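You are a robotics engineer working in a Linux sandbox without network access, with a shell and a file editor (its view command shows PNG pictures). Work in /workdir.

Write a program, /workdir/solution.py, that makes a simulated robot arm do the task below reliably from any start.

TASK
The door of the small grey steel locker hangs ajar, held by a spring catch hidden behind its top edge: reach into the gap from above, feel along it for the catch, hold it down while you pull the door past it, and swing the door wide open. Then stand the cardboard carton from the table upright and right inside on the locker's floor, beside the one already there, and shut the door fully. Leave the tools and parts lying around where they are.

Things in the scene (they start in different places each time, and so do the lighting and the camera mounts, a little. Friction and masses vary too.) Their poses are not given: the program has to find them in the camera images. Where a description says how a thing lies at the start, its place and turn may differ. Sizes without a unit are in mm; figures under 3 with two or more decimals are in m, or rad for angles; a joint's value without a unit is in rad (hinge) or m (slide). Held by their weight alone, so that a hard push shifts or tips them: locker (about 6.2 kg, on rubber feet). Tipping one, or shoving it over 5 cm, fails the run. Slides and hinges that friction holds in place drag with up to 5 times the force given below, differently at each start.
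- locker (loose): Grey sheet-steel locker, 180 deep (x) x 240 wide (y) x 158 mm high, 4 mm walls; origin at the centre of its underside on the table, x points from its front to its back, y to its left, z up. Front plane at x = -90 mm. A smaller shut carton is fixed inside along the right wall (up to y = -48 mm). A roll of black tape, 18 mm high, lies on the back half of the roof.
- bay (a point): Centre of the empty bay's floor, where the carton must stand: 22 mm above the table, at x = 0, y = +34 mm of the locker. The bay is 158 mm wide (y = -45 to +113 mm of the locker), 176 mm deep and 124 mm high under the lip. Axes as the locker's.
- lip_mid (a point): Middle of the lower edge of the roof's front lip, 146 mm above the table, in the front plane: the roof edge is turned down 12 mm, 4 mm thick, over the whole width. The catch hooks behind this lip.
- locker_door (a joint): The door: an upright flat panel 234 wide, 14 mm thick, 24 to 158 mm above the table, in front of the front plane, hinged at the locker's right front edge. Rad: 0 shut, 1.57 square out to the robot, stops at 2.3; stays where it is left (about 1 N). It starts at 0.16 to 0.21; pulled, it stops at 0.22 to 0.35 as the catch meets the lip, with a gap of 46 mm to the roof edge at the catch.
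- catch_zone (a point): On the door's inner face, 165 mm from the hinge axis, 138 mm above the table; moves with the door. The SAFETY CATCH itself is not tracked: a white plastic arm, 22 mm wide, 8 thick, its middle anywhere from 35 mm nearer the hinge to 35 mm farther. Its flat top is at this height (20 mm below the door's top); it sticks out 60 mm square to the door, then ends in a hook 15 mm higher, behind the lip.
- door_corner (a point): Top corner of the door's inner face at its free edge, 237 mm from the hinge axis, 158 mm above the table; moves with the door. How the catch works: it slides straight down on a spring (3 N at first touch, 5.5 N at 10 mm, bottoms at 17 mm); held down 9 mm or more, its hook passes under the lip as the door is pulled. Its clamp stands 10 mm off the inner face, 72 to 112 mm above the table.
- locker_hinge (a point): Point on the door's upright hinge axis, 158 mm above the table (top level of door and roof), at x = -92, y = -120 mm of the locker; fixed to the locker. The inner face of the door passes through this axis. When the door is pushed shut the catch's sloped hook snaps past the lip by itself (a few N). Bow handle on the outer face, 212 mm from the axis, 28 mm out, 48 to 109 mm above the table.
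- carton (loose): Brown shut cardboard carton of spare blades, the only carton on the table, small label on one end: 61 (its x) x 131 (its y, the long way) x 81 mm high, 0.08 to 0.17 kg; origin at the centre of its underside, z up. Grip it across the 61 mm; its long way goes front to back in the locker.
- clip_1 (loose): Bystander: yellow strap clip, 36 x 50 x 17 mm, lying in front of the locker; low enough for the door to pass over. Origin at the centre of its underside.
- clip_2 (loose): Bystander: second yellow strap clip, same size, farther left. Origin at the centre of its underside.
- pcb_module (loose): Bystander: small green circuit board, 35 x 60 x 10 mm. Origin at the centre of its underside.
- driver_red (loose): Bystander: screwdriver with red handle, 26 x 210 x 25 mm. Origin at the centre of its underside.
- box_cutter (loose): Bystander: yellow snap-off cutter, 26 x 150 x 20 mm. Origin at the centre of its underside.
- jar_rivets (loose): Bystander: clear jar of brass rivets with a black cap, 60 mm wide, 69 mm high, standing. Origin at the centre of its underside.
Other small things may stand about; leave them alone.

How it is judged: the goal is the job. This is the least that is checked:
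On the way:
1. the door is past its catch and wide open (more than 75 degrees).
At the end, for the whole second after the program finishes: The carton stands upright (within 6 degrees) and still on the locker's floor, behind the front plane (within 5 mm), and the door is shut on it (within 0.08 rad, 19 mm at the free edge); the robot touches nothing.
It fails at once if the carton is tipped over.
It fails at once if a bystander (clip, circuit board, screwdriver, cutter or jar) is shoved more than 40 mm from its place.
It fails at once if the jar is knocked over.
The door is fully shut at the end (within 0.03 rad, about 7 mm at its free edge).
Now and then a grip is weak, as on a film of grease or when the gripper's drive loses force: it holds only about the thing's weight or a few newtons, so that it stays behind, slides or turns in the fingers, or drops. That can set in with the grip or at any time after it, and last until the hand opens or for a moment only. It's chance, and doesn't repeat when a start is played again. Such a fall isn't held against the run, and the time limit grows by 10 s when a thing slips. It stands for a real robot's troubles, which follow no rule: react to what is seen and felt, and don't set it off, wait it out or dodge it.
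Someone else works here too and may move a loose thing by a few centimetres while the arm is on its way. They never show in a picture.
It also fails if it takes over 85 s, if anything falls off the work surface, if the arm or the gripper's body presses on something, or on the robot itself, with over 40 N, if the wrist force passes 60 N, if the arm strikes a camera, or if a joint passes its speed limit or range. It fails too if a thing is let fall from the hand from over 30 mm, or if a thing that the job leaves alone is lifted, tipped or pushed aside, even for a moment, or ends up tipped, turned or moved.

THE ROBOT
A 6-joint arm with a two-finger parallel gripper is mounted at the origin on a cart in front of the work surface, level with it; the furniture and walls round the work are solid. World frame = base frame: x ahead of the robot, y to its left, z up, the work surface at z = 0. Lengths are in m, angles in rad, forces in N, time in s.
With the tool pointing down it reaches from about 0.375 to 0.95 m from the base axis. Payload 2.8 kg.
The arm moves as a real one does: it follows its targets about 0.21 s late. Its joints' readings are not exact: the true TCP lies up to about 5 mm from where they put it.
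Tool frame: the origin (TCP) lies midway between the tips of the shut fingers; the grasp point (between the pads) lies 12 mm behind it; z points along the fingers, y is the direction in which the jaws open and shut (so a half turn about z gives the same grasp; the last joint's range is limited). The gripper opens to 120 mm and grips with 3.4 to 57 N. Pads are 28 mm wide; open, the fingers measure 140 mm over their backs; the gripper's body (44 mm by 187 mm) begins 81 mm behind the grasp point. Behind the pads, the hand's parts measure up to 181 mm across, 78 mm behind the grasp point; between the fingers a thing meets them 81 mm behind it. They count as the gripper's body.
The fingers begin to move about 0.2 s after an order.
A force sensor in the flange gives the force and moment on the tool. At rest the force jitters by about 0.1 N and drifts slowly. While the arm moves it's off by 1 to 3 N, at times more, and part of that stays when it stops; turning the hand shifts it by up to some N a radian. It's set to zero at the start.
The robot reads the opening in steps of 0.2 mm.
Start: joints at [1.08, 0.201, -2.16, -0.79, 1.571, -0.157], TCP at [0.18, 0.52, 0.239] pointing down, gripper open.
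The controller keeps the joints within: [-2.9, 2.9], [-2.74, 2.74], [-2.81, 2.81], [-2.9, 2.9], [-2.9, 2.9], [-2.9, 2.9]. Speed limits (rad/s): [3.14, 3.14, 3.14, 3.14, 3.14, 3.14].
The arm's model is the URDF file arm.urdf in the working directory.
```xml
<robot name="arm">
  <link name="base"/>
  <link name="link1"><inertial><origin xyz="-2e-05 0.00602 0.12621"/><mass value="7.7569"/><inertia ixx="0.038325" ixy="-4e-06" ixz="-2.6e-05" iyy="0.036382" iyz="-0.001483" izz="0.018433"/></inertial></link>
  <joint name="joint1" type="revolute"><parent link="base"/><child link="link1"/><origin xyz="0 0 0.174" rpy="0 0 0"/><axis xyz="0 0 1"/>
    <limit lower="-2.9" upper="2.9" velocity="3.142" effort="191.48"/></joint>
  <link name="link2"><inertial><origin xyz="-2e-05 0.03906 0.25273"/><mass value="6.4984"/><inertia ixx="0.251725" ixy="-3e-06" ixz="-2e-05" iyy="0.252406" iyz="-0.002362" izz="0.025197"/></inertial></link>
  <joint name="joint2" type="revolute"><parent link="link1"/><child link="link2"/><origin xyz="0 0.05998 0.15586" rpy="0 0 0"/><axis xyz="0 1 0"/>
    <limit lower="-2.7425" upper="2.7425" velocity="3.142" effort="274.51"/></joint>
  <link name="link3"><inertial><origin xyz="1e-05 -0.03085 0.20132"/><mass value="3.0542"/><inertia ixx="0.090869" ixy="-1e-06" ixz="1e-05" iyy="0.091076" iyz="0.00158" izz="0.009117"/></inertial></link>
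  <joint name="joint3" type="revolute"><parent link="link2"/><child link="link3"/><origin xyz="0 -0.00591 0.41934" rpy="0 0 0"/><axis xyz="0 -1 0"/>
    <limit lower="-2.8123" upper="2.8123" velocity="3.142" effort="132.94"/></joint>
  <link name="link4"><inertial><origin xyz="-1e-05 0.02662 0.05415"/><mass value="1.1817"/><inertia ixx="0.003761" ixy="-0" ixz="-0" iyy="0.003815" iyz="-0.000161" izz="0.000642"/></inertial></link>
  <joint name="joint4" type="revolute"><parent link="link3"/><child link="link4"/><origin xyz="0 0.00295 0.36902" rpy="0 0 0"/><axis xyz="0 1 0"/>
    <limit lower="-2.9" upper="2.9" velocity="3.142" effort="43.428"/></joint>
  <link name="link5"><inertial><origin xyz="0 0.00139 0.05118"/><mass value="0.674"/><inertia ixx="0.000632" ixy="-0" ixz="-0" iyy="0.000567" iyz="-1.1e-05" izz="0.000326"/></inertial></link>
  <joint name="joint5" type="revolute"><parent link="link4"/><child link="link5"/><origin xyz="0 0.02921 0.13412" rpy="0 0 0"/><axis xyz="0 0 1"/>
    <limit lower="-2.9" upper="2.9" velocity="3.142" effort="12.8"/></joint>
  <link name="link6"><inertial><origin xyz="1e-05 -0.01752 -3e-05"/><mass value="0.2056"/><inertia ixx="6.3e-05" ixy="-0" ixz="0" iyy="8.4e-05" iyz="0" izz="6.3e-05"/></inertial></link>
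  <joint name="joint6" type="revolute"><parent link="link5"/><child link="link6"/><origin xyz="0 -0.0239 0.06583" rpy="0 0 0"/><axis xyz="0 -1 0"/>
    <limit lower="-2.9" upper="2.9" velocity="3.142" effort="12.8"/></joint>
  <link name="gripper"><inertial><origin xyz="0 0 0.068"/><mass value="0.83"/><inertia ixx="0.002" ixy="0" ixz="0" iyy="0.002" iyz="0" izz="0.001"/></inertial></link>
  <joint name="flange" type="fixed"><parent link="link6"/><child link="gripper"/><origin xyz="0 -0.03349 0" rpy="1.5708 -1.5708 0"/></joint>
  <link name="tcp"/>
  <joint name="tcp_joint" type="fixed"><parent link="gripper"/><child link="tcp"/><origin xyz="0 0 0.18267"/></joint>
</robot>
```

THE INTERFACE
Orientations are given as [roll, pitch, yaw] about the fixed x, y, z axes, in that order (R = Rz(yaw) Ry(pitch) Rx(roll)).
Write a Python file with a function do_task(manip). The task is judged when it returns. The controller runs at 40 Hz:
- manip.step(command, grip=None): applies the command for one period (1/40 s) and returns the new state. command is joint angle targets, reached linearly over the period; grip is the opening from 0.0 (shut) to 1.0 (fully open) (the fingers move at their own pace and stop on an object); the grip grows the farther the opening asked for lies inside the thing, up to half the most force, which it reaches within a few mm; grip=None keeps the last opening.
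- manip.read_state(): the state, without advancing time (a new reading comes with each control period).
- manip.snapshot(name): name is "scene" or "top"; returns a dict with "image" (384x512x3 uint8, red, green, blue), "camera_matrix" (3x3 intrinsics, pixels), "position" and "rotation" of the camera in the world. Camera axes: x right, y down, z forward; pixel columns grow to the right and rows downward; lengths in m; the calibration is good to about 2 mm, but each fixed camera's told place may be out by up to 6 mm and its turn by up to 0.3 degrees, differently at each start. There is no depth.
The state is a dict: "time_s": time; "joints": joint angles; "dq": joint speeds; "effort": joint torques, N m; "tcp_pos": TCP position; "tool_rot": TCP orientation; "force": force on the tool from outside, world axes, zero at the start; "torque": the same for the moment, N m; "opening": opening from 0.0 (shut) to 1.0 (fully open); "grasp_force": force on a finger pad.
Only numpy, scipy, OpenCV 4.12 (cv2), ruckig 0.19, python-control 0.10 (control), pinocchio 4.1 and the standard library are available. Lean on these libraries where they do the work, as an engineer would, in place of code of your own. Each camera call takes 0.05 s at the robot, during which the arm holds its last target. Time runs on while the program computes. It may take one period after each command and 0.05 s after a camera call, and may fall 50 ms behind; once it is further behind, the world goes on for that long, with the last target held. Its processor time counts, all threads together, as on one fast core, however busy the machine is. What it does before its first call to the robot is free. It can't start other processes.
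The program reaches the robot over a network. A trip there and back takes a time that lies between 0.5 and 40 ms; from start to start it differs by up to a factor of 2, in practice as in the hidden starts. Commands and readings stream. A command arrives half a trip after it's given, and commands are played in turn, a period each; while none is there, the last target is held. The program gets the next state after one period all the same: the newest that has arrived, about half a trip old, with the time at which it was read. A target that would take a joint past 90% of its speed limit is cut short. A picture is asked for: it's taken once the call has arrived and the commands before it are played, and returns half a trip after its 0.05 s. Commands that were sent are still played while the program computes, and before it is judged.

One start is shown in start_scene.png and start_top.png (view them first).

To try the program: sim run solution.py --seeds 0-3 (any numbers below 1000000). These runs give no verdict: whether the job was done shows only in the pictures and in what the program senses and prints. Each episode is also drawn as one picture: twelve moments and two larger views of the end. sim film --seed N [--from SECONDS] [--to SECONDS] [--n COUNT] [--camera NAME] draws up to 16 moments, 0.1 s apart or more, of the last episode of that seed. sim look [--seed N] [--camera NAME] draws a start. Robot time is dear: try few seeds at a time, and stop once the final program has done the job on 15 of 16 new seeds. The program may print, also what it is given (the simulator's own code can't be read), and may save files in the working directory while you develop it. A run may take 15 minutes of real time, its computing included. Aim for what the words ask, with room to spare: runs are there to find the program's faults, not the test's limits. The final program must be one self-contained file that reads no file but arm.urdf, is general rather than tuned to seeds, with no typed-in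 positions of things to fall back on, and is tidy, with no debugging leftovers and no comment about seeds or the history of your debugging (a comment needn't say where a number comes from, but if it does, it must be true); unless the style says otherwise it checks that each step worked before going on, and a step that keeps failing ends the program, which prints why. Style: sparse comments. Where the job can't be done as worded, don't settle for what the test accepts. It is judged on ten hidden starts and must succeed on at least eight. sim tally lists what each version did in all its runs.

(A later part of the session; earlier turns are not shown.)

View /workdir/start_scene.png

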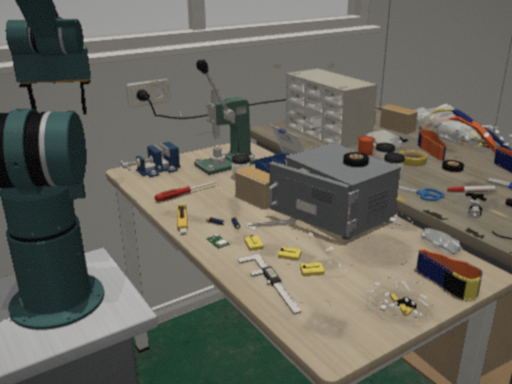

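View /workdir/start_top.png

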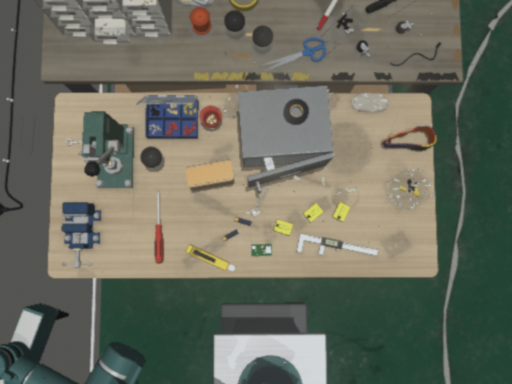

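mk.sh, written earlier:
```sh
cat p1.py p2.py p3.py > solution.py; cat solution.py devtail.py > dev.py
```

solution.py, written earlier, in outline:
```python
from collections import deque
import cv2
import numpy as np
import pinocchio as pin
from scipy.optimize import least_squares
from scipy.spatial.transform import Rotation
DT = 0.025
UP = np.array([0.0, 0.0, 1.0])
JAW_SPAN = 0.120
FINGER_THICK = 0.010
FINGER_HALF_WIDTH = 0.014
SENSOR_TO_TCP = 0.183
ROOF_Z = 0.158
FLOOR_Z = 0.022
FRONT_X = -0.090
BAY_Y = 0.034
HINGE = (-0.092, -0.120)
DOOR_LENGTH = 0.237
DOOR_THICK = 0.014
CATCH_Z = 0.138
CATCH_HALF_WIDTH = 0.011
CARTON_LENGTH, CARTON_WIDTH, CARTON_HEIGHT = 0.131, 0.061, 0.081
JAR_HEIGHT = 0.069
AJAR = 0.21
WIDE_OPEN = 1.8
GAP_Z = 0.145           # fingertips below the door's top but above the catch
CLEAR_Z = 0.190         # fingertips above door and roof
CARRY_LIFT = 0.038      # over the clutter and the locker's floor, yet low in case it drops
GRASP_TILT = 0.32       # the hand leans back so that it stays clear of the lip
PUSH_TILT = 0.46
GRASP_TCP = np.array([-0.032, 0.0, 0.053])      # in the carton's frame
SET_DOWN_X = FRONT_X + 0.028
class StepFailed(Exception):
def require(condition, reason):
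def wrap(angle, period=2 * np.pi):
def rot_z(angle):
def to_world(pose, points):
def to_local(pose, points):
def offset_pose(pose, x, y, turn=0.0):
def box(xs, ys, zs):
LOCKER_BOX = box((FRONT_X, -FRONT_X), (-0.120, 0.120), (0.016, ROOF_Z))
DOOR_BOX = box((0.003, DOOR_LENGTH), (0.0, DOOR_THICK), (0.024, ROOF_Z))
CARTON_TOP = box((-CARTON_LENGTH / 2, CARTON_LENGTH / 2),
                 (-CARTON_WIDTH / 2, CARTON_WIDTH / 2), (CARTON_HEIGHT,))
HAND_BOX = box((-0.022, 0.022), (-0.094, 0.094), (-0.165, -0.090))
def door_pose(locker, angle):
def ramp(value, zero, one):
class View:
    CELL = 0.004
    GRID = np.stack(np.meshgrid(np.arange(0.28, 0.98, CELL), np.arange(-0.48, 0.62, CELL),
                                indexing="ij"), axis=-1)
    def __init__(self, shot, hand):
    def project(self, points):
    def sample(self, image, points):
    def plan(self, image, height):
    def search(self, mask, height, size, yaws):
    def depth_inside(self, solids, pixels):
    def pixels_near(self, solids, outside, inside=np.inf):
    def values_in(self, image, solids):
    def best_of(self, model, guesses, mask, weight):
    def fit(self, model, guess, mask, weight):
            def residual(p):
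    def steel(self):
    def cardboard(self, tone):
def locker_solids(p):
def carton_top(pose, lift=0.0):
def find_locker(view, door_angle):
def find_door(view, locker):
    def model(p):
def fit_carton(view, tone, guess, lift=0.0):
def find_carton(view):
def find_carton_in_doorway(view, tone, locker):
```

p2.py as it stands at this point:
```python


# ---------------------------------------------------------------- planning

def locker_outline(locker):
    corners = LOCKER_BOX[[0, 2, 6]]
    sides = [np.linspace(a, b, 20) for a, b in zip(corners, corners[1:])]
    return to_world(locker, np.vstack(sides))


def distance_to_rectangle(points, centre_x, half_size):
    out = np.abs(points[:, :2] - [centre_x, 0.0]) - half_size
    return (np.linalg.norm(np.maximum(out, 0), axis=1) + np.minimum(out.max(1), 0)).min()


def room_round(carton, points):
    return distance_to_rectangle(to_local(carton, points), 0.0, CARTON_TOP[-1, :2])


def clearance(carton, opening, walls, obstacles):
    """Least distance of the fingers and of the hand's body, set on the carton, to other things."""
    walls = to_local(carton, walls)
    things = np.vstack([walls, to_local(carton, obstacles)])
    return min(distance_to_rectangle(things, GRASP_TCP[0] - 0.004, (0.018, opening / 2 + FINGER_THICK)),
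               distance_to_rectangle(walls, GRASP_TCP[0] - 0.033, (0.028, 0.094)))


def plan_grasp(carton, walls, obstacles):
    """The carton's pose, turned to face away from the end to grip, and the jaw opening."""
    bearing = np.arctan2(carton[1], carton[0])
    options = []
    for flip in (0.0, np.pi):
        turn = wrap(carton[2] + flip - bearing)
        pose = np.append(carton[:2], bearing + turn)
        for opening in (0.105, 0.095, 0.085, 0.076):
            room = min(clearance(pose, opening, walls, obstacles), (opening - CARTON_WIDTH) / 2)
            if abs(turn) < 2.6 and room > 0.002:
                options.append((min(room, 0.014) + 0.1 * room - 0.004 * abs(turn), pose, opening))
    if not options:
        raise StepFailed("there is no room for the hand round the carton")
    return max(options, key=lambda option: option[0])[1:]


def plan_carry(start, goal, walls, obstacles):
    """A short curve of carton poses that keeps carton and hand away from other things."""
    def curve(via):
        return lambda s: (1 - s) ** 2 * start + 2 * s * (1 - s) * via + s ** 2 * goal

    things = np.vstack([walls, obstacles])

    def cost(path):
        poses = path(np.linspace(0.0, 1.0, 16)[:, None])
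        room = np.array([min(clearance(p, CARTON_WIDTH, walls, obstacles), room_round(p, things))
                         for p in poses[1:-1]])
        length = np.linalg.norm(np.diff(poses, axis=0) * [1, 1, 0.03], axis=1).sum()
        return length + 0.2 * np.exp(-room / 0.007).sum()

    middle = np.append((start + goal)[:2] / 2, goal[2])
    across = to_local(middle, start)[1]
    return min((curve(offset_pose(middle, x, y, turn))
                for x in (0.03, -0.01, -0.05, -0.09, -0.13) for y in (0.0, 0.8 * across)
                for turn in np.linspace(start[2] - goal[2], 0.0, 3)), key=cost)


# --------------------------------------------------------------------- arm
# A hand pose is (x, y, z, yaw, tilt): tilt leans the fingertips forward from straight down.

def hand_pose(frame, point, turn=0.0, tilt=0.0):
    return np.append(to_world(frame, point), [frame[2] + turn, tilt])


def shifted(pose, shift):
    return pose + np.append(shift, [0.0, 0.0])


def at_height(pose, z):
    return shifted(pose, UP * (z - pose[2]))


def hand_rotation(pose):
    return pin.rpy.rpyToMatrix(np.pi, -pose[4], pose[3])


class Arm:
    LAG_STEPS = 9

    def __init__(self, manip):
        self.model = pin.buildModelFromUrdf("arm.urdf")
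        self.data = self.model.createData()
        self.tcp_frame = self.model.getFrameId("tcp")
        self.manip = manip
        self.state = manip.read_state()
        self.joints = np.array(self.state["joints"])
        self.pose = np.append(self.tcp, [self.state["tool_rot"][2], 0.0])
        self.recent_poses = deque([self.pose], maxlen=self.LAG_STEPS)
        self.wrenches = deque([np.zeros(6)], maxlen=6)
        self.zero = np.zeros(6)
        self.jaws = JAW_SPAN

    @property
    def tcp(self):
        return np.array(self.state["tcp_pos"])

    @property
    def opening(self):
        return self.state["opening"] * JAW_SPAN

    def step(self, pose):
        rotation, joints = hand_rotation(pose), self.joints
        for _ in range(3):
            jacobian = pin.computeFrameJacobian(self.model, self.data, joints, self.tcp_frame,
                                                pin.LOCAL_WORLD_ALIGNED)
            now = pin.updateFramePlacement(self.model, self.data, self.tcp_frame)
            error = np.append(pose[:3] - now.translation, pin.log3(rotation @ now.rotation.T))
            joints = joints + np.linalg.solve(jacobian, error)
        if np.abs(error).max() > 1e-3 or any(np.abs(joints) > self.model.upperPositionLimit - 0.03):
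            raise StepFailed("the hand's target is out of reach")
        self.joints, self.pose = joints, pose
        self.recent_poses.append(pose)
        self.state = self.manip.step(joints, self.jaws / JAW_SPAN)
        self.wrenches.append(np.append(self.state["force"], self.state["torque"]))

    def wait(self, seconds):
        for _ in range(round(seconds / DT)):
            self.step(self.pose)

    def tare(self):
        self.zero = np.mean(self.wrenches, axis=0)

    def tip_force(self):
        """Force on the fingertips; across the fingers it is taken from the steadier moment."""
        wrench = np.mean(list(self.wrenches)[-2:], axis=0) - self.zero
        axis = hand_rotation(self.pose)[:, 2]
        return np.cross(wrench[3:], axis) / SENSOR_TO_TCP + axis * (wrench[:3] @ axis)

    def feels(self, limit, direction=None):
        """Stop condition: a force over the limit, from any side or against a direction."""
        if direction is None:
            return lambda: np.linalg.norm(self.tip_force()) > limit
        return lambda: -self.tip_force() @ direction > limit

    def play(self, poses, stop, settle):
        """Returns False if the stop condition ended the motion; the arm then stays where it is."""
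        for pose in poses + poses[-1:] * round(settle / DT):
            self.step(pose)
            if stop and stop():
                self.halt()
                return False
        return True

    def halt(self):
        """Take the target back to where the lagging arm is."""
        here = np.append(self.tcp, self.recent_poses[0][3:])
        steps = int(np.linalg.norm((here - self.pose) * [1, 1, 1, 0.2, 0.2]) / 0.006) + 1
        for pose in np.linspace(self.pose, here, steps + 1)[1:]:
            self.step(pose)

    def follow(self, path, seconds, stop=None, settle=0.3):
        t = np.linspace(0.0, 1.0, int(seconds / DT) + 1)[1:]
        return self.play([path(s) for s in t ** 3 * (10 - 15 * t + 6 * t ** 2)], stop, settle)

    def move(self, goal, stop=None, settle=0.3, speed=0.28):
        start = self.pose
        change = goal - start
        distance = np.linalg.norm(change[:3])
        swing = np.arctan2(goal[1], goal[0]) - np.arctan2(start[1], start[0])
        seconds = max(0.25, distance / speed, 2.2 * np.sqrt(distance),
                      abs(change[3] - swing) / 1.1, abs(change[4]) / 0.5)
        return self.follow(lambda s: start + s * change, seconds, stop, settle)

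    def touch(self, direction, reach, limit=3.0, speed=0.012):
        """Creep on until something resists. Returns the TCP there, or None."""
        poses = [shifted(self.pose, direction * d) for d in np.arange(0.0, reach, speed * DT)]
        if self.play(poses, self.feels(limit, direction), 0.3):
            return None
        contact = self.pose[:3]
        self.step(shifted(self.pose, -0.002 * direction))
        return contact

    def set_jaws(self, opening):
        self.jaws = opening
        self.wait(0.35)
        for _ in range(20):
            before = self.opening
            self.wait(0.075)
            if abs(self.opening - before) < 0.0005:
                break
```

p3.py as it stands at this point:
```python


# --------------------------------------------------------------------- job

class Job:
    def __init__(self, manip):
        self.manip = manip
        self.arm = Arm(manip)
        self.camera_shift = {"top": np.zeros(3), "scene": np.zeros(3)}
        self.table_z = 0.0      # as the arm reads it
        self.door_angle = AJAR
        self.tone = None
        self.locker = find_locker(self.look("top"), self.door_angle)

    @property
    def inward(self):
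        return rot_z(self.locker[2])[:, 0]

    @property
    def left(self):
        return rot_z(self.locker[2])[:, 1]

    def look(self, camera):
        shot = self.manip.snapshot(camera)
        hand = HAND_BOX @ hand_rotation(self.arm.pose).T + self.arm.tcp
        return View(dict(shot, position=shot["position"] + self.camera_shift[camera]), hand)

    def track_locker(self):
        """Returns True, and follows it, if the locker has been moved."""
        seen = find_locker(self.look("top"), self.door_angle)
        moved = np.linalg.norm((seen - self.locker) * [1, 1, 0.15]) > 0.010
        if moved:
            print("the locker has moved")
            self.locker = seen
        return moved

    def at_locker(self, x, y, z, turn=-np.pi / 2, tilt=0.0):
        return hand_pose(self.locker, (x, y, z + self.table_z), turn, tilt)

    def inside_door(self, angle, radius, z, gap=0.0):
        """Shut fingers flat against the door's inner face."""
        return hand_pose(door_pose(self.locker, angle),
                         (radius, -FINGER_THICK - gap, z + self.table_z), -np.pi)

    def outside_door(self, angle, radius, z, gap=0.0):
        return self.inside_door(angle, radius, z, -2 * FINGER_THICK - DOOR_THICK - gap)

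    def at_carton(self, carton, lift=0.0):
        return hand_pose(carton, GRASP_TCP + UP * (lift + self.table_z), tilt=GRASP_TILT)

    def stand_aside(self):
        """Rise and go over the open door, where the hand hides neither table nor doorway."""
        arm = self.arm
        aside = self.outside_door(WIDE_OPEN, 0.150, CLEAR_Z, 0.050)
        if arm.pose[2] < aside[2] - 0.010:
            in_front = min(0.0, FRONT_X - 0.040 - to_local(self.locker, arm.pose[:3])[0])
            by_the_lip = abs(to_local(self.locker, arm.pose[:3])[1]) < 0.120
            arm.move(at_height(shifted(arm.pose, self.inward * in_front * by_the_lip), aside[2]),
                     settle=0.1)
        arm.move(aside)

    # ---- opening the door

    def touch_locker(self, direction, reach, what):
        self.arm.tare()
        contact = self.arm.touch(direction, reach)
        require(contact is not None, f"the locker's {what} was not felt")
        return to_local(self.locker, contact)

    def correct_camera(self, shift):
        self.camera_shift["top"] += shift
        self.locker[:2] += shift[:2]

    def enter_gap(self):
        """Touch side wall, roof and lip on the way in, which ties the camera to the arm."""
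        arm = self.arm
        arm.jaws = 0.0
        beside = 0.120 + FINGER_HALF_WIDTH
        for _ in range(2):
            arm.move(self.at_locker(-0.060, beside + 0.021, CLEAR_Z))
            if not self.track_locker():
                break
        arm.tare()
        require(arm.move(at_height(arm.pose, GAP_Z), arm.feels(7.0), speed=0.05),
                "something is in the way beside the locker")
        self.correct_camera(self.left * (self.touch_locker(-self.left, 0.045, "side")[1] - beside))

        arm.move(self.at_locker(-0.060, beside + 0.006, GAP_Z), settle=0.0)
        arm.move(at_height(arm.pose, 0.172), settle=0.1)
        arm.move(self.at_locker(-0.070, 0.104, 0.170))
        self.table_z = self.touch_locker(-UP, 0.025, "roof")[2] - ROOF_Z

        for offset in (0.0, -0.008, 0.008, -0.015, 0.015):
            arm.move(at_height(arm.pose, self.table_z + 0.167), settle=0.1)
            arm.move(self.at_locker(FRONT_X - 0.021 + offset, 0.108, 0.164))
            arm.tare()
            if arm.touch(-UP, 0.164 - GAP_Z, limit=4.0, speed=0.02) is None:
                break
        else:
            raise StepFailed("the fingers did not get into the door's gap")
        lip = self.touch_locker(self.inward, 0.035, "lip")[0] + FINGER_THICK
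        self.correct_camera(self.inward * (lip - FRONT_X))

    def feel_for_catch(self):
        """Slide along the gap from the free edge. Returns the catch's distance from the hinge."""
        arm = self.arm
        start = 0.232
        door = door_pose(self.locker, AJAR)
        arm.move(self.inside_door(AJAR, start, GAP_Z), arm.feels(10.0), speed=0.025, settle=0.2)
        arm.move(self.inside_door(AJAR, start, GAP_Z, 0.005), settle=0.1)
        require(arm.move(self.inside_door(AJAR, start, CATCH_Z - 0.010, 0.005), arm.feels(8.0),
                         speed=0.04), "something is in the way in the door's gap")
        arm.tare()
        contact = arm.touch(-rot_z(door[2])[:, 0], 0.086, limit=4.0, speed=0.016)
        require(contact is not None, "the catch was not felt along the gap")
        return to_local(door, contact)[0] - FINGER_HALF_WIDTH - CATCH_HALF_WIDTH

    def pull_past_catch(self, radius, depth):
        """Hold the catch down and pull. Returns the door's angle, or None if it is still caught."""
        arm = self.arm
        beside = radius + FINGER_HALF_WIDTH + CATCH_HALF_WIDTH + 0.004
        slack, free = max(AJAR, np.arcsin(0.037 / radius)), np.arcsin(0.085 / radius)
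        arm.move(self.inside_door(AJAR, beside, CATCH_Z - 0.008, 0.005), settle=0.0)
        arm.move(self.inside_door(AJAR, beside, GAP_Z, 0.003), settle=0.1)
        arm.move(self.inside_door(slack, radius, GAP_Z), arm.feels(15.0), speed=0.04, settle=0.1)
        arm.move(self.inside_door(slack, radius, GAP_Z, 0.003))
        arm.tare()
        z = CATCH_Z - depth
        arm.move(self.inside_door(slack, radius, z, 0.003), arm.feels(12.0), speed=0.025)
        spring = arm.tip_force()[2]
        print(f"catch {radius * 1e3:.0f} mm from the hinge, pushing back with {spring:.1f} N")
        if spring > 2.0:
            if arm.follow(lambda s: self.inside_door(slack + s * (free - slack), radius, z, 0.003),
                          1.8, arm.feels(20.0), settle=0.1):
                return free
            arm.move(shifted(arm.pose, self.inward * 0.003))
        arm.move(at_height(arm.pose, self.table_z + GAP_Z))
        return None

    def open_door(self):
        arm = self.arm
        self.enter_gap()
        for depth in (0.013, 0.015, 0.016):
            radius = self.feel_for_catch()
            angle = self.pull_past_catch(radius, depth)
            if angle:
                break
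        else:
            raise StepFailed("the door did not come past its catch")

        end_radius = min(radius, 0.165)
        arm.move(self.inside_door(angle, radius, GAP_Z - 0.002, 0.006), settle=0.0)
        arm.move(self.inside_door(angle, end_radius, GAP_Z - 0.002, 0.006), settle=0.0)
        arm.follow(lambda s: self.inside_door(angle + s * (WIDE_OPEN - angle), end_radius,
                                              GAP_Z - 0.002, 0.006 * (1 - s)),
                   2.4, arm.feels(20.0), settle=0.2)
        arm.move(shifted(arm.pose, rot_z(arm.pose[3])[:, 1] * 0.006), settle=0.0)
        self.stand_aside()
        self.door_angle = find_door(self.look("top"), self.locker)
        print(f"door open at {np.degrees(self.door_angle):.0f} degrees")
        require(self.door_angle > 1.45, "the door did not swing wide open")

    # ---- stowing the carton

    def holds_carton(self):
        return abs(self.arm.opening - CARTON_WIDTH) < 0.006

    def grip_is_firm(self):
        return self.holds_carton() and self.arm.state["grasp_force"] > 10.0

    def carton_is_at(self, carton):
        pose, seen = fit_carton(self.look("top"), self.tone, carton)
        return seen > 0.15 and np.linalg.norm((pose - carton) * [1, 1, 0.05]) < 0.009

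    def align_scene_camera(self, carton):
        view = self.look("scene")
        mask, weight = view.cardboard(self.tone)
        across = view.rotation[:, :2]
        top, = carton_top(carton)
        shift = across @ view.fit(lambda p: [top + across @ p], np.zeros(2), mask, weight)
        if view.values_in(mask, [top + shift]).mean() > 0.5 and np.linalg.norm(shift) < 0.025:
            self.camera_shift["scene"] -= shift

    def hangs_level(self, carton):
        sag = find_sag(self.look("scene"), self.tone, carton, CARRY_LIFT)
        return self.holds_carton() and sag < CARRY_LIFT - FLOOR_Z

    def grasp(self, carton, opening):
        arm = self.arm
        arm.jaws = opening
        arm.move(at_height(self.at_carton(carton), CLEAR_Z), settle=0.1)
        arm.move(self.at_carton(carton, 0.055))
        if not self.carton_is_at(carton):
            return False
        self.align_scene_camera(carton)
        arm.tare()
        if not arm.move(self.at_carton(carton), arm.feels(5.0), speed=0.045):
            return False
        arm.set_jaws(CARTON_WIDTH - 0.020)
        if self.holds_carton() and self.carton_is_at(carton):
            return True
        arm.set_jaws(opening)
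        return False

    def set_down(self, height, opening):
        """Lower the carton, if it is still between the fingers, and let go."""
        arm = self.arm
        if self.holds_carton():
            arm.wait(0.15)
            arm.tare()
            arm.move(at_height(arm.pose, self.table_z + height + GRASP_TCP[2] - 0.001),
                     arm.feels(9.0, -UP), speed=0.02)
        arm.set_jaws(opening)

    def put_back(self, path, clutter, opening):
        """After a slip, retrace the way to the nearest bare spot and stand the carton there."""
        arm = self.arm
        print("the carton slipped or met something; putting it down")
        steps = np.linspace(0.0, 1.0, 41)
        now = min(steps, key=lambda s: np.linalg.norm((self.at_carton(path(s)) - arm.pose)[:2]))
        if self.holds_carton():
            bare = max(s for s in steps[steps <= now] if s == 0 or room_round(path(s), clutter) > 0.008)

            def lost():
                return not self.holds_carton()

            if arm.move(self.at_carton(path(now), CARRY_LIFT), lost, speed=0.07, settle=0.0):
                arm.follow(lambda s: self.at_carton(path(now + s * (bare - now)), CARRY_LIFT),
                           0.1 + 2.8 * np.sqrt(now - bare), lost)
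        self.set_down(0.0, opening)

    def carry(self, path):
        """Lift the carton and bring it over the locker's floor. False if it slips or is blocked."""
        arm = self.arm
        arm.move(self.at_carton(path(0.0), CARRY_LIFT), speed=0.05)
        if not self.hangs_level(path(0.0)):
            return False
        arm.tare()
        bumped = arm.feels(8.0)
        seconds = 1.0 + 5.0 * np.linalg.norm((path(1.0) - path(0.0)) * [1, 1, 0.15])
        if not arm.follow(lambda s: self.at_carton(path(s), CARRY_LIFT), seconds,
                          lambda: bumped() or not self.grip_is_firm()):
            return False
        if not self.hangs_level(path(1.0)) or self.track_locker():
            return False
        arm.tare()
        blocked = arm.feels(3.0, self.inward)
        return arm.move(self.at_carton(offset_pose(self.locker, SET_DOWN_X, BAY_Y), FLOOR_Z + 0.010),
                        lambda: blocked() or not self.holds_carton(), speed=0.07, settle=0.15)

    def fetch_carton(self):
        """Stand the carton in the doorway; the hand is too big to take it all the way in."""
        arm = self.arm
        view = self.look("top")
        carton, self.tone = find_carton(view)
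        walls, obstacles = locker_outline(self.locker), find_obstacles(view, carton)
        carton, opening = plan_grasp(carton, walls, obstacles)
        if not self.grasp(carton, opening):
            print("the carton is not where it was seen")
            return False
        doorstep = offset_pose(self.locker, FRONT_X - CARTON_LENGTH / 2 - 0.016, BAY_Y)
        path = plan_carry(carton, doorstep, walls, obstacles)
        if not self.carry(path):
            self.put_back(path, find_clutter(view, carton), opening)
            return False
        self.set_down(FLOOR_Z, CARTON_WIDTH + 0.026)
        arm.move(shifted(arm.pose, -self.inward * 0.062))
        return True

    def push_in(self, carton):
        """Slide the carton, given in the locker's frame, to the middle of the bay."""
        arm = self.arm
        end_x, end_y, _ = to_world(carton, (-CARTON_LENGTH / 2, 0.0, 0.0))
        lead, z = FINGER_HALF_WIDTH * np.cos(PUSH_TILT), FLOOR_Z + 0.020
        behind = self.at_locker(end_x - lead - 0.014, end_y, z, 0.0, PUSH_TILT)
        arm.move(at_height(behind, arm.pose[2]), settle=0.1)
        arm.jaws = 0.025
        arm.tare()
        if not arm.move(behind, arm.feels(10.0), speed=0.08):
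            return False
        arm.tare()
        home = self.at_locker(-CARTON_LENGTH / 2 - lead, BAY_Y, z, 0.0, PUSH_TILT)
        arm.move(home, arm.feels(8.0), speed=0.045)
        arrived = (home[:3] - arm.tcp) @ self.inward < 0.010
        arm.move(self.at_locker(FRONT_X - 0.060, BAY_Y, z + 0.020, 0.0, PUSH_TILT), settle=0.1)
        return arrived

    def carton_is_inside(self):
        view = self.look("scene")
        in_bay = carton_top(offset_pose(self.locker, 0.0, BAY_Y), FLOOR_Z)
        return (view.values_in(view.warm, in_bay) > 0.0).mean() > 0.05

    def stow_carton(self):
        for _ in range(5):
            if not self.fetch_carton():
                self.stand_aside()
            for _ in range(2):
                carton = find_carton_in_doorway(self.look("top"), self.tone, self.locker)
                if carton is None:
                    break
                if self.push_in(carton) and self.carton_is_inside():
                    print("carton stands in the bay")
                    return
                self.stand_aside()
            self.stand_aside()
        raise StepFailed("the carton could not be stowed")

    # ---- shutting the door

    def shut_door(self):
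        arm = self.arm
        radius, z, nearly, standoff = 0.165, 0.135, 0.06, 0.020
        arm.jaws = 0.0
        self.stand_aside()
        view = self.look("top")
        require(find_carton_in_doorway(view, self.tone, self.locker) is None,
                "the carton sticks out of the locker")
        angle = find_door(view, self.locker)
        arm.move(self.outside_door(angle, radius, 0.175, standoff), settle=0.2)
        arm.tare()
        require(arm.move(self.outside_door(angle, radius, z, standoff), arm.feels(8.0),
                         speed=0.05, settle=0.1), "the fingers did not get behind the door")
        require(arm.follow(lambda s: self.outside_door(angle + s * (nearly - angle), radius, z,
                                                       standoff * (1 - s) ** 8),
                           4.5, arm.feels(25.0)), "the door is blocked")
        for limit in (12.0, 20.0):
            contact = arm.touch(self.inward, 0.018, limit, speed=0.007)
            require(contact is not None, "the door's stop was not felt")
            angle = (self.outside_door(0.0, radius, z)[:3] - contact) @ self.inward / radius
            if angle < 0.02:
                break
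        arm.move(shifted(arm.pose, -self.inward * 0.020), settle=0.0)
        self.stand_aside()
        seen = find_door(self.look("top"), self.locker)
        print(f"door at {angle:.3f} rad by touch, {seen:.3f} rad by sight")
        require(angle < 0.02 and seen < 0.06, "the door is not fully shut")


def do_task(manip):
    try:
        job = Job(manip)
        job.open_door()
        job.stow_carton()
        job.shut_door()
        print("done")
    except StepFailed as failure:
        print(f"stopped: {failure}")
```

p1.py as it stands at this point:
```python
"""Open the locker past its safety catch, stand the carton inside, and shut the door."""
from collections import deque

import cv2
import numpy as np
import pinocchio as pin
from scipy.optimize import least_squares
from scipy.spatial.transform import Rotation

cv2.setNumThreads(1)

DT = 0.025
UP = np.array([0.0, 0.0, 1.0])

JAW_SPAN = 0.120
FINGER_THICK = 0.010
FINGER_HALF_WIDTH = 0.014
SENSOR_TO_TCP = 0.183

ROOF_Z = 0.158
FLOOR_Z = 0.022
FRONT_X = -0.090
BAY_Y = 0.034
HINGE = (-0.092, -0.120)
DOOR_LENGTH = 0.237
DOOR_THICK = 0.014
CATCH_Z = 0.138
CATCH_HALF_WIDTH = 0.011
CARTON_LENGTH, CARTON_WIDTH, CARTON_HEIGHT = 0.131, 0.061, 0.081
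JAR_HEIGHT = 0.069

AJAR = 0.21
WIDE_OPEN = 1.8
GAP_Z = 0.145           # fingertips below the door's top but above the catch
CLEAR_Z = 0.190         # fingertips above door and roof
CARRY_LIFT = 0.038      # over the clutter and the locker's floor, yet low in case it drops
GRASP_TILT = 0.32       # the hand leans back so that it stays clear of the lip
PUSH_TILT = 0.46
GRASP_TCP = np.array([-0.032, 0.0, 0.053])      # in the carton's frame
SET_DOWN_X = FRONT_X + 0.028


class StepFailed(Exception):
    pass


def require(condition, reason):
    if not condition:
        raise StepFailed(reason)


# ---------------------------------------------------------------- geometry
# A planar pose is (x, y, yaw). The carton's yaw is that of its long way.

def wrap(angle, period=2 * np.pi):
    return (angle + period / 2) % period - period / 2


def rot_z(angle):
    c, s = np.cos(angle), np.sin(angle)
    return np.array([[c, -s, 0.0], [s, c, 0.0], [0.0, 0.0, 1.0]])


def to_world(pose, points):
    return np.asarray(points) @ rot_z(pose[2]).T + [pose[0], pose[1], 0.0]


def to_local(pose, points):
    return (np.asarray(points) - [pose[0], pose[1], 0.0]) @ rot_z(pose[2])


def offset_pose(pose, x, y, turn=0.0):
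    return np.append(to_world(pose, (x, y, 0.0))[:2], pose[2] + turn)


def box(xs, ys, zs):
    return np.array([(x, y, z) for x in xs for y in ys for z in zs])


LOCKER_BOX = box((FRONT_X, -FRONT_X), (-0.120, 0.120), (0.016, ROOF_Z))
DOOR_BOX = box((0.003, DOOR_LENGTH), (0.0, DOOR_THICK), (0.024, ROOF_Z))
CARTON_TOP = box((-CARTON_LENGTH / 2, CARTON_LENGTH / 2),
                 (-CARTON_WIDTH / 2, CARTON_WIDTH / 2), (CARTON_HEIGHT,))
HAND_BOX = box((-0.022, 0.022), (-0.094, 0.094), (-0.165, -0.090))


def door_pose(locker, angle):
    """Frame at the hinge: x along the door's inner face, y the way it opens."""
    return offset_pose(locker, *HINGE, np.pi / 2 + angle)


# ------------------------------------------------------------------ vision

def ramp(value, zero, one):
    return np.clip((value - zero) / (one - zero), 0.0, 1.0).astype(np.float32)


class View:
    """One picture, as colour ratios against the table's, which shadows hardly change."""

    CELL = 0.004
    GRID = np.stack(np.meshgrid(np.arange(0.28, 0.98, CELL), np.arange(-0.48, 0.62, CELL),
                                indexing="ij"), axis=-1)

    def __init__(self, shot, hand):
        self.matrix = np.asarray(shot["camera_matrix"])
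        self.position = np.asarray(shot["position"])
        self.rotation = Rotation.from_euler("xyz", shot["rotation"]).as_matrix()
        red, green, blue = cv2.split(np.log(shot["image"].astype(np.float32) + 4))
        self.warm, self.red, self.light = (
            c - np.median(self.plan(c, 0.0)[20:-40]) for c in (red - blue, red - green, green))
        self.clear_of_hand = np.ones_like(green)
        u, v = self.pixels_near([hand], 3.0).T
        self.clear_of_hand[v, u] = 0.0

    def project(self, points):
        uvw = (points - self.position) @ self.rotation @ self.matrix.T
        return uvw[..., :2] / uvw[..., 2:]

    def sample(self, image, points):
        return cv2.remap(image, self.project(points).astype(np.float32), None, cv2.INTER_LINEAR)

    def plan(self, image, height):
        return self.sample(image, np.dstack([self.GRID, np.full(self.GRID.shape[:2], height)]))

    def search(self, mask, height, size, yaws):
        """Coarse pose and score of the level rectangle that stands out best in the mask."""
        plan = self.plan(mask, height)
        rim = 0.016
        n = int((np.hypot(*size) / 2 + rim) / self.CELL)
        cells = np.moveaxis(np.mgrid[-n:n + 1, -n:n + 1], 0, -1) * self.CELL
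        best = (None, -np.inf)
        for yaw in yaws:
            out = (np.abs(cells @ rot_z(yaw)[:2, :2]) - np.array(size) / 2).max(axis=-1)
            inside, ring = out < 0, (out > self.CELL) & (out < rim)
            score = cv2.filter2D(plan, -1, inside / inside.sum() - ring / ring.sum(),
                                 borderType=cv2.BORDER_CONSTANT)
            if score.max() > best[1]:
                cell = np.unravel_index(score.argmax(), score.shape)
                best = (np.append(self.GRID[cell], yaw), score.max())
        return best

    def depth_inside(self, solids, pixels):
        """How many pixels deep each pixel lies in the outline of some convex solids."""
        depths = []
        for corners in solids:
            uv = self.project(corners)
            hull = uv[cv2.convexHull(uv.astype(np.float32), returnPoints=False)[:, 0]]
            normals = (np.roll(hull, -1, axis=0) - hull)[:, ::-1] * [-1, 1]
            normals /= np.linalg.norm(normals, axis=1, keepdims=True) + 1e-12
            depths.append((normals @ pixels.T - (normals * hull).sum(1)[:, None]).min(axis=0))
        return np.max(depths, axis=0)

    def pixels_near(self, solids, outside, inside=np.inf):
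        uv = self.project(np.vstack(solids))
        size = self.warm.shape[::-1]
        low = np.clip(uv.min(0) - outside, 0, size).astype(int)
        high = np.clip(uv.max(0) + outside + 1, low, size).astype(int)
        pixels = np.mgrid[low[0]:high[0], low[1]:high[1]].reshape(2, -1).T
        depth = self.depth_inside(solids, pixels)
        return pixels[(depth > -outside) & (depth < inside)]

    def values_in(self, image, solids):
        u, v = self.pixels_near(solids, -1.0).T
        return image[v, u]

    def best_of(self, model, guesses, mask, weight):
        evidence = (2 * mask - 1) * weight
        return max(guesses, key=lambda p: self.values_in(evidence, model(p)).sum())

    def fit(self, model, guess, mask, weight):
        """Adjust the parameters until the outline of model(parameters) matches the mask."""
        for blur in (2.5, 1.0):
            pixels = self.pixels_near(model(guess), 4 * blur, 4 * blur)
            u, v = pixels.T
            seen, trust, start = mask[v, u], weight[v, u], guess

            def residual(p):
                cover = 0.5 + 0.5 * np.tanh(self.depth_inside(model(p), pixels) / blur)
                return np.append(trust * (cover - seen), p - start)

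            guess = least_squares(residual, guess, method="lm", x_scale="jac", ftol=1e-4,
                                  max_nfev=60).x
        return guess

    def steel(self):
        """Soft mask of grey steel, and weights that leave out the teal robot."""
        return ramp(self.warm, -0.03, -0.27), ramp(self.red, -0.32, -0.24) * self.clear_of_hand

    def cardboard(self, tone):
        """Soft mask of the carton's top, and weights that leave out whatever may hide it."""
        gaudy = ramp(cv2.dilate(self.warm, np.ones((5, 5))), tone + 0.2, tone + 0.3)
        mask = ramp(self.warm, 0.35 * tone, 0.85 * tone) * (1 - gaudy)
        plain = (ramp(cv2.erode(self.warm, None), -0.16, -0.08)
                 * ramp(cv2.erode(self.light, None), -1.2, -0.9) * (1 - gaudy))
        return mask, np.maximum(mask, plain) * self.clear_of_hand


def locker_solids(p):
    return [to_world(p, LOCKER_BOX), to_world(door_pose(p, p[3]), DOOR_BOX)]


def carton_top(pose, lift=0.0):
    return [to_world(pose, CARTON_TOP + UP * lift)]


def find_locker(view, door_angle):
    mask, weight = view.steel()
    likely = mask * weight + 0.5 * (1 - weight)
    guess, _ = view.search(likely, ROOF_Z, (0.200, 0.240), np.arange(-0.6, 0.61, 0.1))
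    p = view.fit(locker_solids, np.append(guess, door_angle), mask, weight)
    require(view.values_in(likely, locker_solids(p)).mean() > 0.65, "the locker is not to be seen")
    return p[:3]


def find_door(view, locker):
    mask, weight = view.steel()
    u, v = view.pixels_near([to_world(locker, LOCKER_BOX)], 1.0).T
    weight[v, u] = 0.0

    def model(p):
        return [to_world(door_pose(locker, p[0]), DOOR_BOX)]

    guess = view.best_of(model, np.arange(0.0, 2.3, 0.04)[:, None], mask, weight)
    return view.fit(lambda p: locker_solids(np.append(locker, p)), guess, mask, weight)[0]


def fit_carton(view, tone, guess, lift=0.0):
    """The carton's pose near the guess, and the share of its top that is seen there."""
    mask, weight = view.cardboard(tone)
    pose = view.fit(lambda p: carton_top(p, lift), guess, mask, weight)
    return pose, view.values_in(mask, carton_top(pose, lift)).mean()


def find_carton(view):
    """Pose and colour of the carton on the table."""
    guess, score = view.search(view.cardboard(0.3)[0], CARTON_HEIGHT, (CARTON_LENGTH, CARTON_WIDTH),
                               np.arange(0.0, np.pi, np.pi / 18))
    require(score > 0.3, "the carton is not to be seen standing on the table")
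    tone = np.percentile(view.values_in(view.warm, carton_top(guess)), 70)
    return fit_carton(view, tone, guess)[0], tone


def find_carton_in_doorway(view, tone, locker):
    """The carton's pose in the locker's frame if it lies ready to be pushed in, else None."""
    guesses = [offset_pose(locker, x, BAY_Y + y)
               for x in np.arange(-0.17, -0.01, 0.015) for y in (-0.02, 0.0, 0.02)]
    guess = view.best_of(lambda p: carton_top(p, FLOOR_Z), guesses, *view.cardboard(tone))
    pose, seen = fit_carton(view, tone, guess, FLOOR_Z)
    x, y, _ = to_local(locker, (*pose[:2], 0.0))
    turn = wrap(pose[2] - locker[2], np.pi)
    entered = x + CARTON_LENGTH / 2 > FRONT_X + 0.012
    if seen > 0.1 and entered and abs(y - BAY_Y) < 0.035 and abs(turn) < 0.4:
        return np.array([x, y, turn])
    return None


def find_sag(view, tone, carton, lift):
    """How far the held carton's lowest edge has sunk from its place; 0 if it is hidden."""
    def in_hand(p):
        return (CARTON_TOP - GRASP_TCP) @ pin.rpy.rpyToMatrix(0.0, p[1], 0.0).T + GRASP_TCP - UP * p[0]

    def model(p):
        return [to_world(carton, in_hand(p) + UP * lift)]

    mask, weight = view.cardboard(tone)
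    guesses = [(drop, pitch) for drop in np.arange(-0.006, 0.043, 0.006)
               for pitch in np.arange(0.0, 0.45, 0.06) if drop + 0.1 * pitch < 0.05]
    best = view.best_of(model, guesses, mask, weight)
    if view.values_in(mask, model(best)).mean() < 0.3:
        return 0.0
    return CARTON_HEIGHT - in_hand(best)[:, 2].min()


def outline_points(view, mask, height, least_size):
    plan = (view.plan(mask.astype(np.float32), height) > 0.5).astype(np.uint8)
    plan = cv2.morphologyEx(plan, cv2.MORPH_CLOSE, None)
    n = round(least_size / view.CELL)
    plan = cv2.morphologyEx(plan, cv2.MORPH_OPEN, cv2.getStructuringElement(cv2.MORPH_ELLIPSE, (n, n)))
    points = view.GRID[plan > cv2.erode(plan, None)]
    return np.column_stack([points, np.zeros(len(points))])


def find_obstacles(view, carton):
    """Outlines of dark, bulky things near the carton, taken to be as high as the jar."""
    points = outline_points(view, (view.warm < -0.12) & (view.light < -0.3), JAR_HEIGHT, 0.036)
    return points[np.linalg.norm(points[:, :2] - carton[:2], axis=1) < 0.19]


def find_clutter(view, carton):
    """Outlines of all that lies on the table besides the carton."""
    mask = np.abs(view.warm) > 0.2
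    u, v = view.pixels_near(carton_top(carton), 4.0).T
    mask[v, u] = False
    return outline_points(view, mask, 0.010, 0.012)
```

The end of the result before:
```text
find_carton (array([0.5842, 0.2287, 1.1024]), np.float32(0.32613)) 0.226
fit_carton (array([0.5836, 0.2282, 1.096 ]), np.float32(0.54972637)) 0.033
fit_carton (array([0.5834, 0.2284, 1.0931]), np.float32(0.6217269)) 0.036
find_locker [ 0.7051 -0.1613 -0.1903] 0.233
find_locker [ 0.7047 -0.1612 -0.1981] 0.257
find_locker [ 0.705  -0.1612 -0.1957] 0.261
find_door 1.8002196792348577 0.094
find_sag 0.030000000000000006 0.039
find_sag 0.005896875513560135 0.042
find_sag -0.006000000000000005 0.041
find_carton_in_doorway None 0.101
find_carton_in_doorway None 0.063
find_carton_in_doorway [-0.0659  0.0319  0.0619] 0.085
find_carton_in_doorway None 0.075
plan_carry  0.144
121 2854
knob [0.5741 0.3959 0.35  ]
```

```bash
cd /workdir; cat > ed.py <<'E'
def edit(f,*pairs):
    s=open(f).read()
    for a,b in zip(pairs[::2],pairs[1::2]):
        assert s.count(a)==1,(s.count(a),a)
        s=s.replace(a,b)
    open(f,'w').write(s)
E
python3 - <<'E'
from ed import edit
edit('p2.py','speed=0.28):\n','speed=0.28, via=None):\n        """Go straight to the goal, or in a curve that bends towards the point via."""\n',
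'''        distance = np.linalg.norm(change[:3])
''','''        bend = np.zeros(3) if via is None else 2 * via[:3] - start[:3] - goal[:3]
        distance = np.hypot(np.linalg.norm(change[:3]), np.linalg.norm(bend) / 2)
''','lambda s: start + s * change, seconds, stop, settle)','lambda s: shifted(start + s * change, s * (1 - s) * bend),\n                           seconds, stop, settle)',
'''    bearing = np.arctan2(carton[1], carton[0])
''','''    # Facing left, the hand leans towards the locker rather than over the rest of the bench.
    favoured = np.arctan2(carton[1], carton[0]) + 0.45
''','flip - bearing','flip - favoured','bearing + turn','favoured + turn','abs(turn) < 2.6','abs(turn) < 2.2')
s=open('p3.py').read()
i=s.index('        if arm.pose[2] < aside[2]');j=s.index('    # ---- opening')
s=s[:i]+'''        x, y, _ = to_local(self.locker, arm.pose[:3])
        if y > 0.140:
            arm.move(at_height(arm.pose, HOVER_Z), settle=0.1)
            arm.move(np.append(self.before_locker(), arm.pose[3:]), settle=0.0,
                     via=self.before_locker(arm.pose))
        elif arm.pose[2] < aside[2] - 0.005:
            off_lip = self.inward * min(0.0, FRONT_X - 0.040 - x)
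            arm.move(at_height(shifted(arm.pose, off_lip), aside[2]), settle=0.1)
        if not np.allclose(arm.pose, aside):
            arm.move(aside)

'''+s[j:]
open('p3.py','w').write(s)
edit('p3.py','''    def stand_aside(''','''    def before_locker(self, level_with=None):
        """A point in the free space before the locker: high, or level with a hand pose."""
        _, y, z = (0.0, 0.060, CLEAR_Z) if level_with is None else to_local(self.locker, level_with[:3])
        return to_world(self.locker, (FRONT_X - 0.115, y, z))

    def stand_aside(''',
'''        arm.move(at_height(self.at_carton(carton), CLEAR_Z), settle=0.1)
        arm.move(self.at_carton(carton, 0.055))
''','''        hover = at_height(self.at_carton(carton), HOVER_Z)
        arm.move(np.append(self.before_locker(), hover[3:]), settle=0.0)
        arm.move(hover, via=self.before_locker(hover))
''','''        for _ in range(2):
            arm.move(self.at_locker(-0.060, beside + 0.021, CLEAR_Z))
            if not self.track_locker():
                break
''','''        above = (-0.060, beside + 0.021, CLEAR_Z)
        arm.move(self.at_locker(*above), via=self.at_locker(-0.300, beside, arm.pose[2]))
        if self.track_locker():
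            arm.move(self.at_locker(*above))
''')
edit('p1.py','CARRY_LIFT =','HOVER_Z = 0.108         # fingertips above carton and jar\nCARRY_LIFT =')
E
sh mk.sh; cat > mc.py <<'E'
from solution import *
np.set_printoptions(precision=3,suppress=True)
rng=np.random.default_rng(0);U=rng.uniform
class M:
    def read_state(s): return dict(joints=[1.08,.201,-2.16,-.79,1.571,-.157],tcp_pos=[.18,.52,.239],tool_rot=[np.pi,0,1.237],force=np.zeros(3),torque=np.zeros(3))
    def step(s,q,g): s.q.append(q); return s.read_state()
res=[];Q=[];V=[]
while len(res)<150:
    L=np.array([U(.665,.76),U(-.17,0),U(-.22,.22)]);c=np.array([U(.5,.66),U(.12,.28),U(0,np.pi)]);j=np.array([U(.61,.68),U(.29,.37),0])
    a=np.linspace(0,6.28,40);ob=j+.031*np.c_[np.cos(a),np.sin(a),0*a];w=locker_outline(L)
    if room_round(c,ob)<.012 or room_round(c,w)<.025: continue
    try: g,op=plan_grasp(c,w,ob)
    except StepFailed: print('nograsp',to_local(L,[*c[:2],0]),c[2],room_round(c,ob),room_round(c,w));res.append([0,0,0]);continue
    p=plan_carry(g,offset_pose(L,-.1715,BAY_Y),w,ob)
    r=min(min(clearance(p(s),.061,w,ob),room_round(p(s),np.vstack([w,ob]))) for s in np.linspace(0,1,60))
    res.append([clearance(g,op,w,ob),op,r])
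    if r<.008 or res[-1][0]<.006: print(np.array(res[-1]),to_local(L,[*c[:2],0]),g[2])
    m=M();m.q=[];J=Job.__new__(Job);J.arm=A=Arm(m);J.locker=L;J.table_z=0
    try:
        A.move(J.inside_door(1.8,.165,.143));J.stand_aside();h=at_height(J.at_carton(g),HOVER_Z);A.move(np.append(J.before_locker(),h[3:]));A.move(h,via=J.before_locker(h));A.move(J.at_carton(g,CARRY_LIFT))
        A.follow(lambda s:J.at_carton(p(s),CARRY_LIFT),1+5*np.linalg.norm((p(1)-p(0))*[1,1,.15]));A.move(J.at_locker(-.155,BAY_Y,.042,0,PUSH_TILT))
    except StepFailed as e: print(e,A.pose,A.joints)
    Q.append(np.abs(m.q).max(0));V.append(np.abs(np.diff(m.q,axis=0)).max()/DT)
print(np.percentile(res,[0,3,10,50],axis=0),np.percentile(Q,[50,90,100],axis=0),max(V))
E
OMP_NUM_THREADS=1 python3 mc.py
```

```text
nograsp [-0.073  0.227  0.   ] 0.3314231952862345 0.11311432126524992 0.05722831898177411
nograsp [-0.012  0.207  0.   ] 0.7300210572320484 0.06986663881149997 0.02604042157493626
[0.049 0.105 0.006] [-0.071  0.268  0.   ] 1.89390569193014
the hand's target is out of reach [0.305 0.111 0.189 0.713 0.   ] [ 0.081 -0.201 -2.779 -1.008  1.571 -0.633]
[0.004 0.076 0.01 ] [-0.166  0.347  0.   ] 0.15163083867909455
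the hand's target is out of reach [0.288 0.14  0.193 0.74  0.   ] [ 0.18  -0.247 -2.782 -0.964  1.571 -0.56 ]
the hand's target is out of reach [0.282 0.157 0.194 0.713 0.   ] [ 0.237 -0.241 -2.775 -0.963  1.571 -0.475]
the hand's target is out of reach [0.284 0.145 0.195 0.73  0.   ] [ 0.199 -0.259 -2.781 -0.951  1.571 -0.531]
the hand's target is out of reach [0.305 0.114 0.188 0.672 0.   ] [ 0.09  -0.193 -2.779 -1.015  1.571 -0.583]
nograsp [-0.151  0.2    0.   ] 1.0237929208997985 0.06572090132487857 0.056206770717550036
nograsp [-0.093  0.222  0.   ] 1.2857013525092909 0.13352034335120042 0.029678524886131475
[ 0.002  0.105 -0.016] [-0.069  0.233  0.   ] 1.3339758309908762
the hand's target is out of reach [0.295 0.129 0.192 0.672 0.   ] [ 0.14  -0.231 -2.78  -0.979  1.571 -0.531]
[ 0.026  0.105 -0.003] [-0.113  0.238  0.   ] 2.01660894781374
the hand's target is out of reach [0.286 0.149 0.191 0.638 0.   ] [ 0.211 -0.224 -2.781 -0.986  1.571 -0.427]
the hand's target is out of reach [0.281 0.16  0.193 0.673 0.   ] [ 0.248 -0.235 -2.775 -0.969  1.571 -0.425]
the hand's target is out of reach [0.308 0.101 0.188 0.704 0.   ] [ 0.046 -0.199 -2.782 -1.012  1.571 -0.657]
the hand's target is out of reach [0.282 0.151 0.195 0.715 0.   ] [ 0.22  -0.255 -2.779 -0.953  1.571 -0.495]
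the hand's target is out of reach [0.297 0.123 0.192 0.74  0.   ] [ 0.121 -0.237 -2.78  -0.973  1.571 -0.619]
the hand's target is out of reach [0.283 0.157 0.193 0.661 0.   ] [ 0.237 -0.229 -2.775 -0.976  1.571 -0.424]
[ 0.012  0.105 -0.002] [-0.185  0.202  0.   ] 1.7330314619006095
the hand's target is out of reach [0.305 0.103 0.192 0.807 0.   ] [ 0.053 -0.23  -2.78  -0.98   1.571 -0.754]
[ 0.037  0.105 -0.001] [-0.025  0.284  0.   ] 2.97646731373536
the hand's target is out of reach [0.472 0.002 0.19  2.634 0.28 ] [-0.221  0.186 -2.199 -0.544  1.649 -2.865]
[ 0.04   0.105 -0.   ] [-0.075  0.254  0.   ] 1.7022025117877349
[[ 0.     0.    -0.016]
 [ 0.003  0.08  -0.   ]
 [ 0.024  0.105  0.012]
 [ 0.07   0.105  0.016]] [[1.08  1.067 2.723 2.235 1.85  1.163]
 [1.08  1.107 2.774 2.371 1.891 2.384]
 [1.08  1.158 2.782 2.497 1.894 2.865]] 2.408830756199931
```

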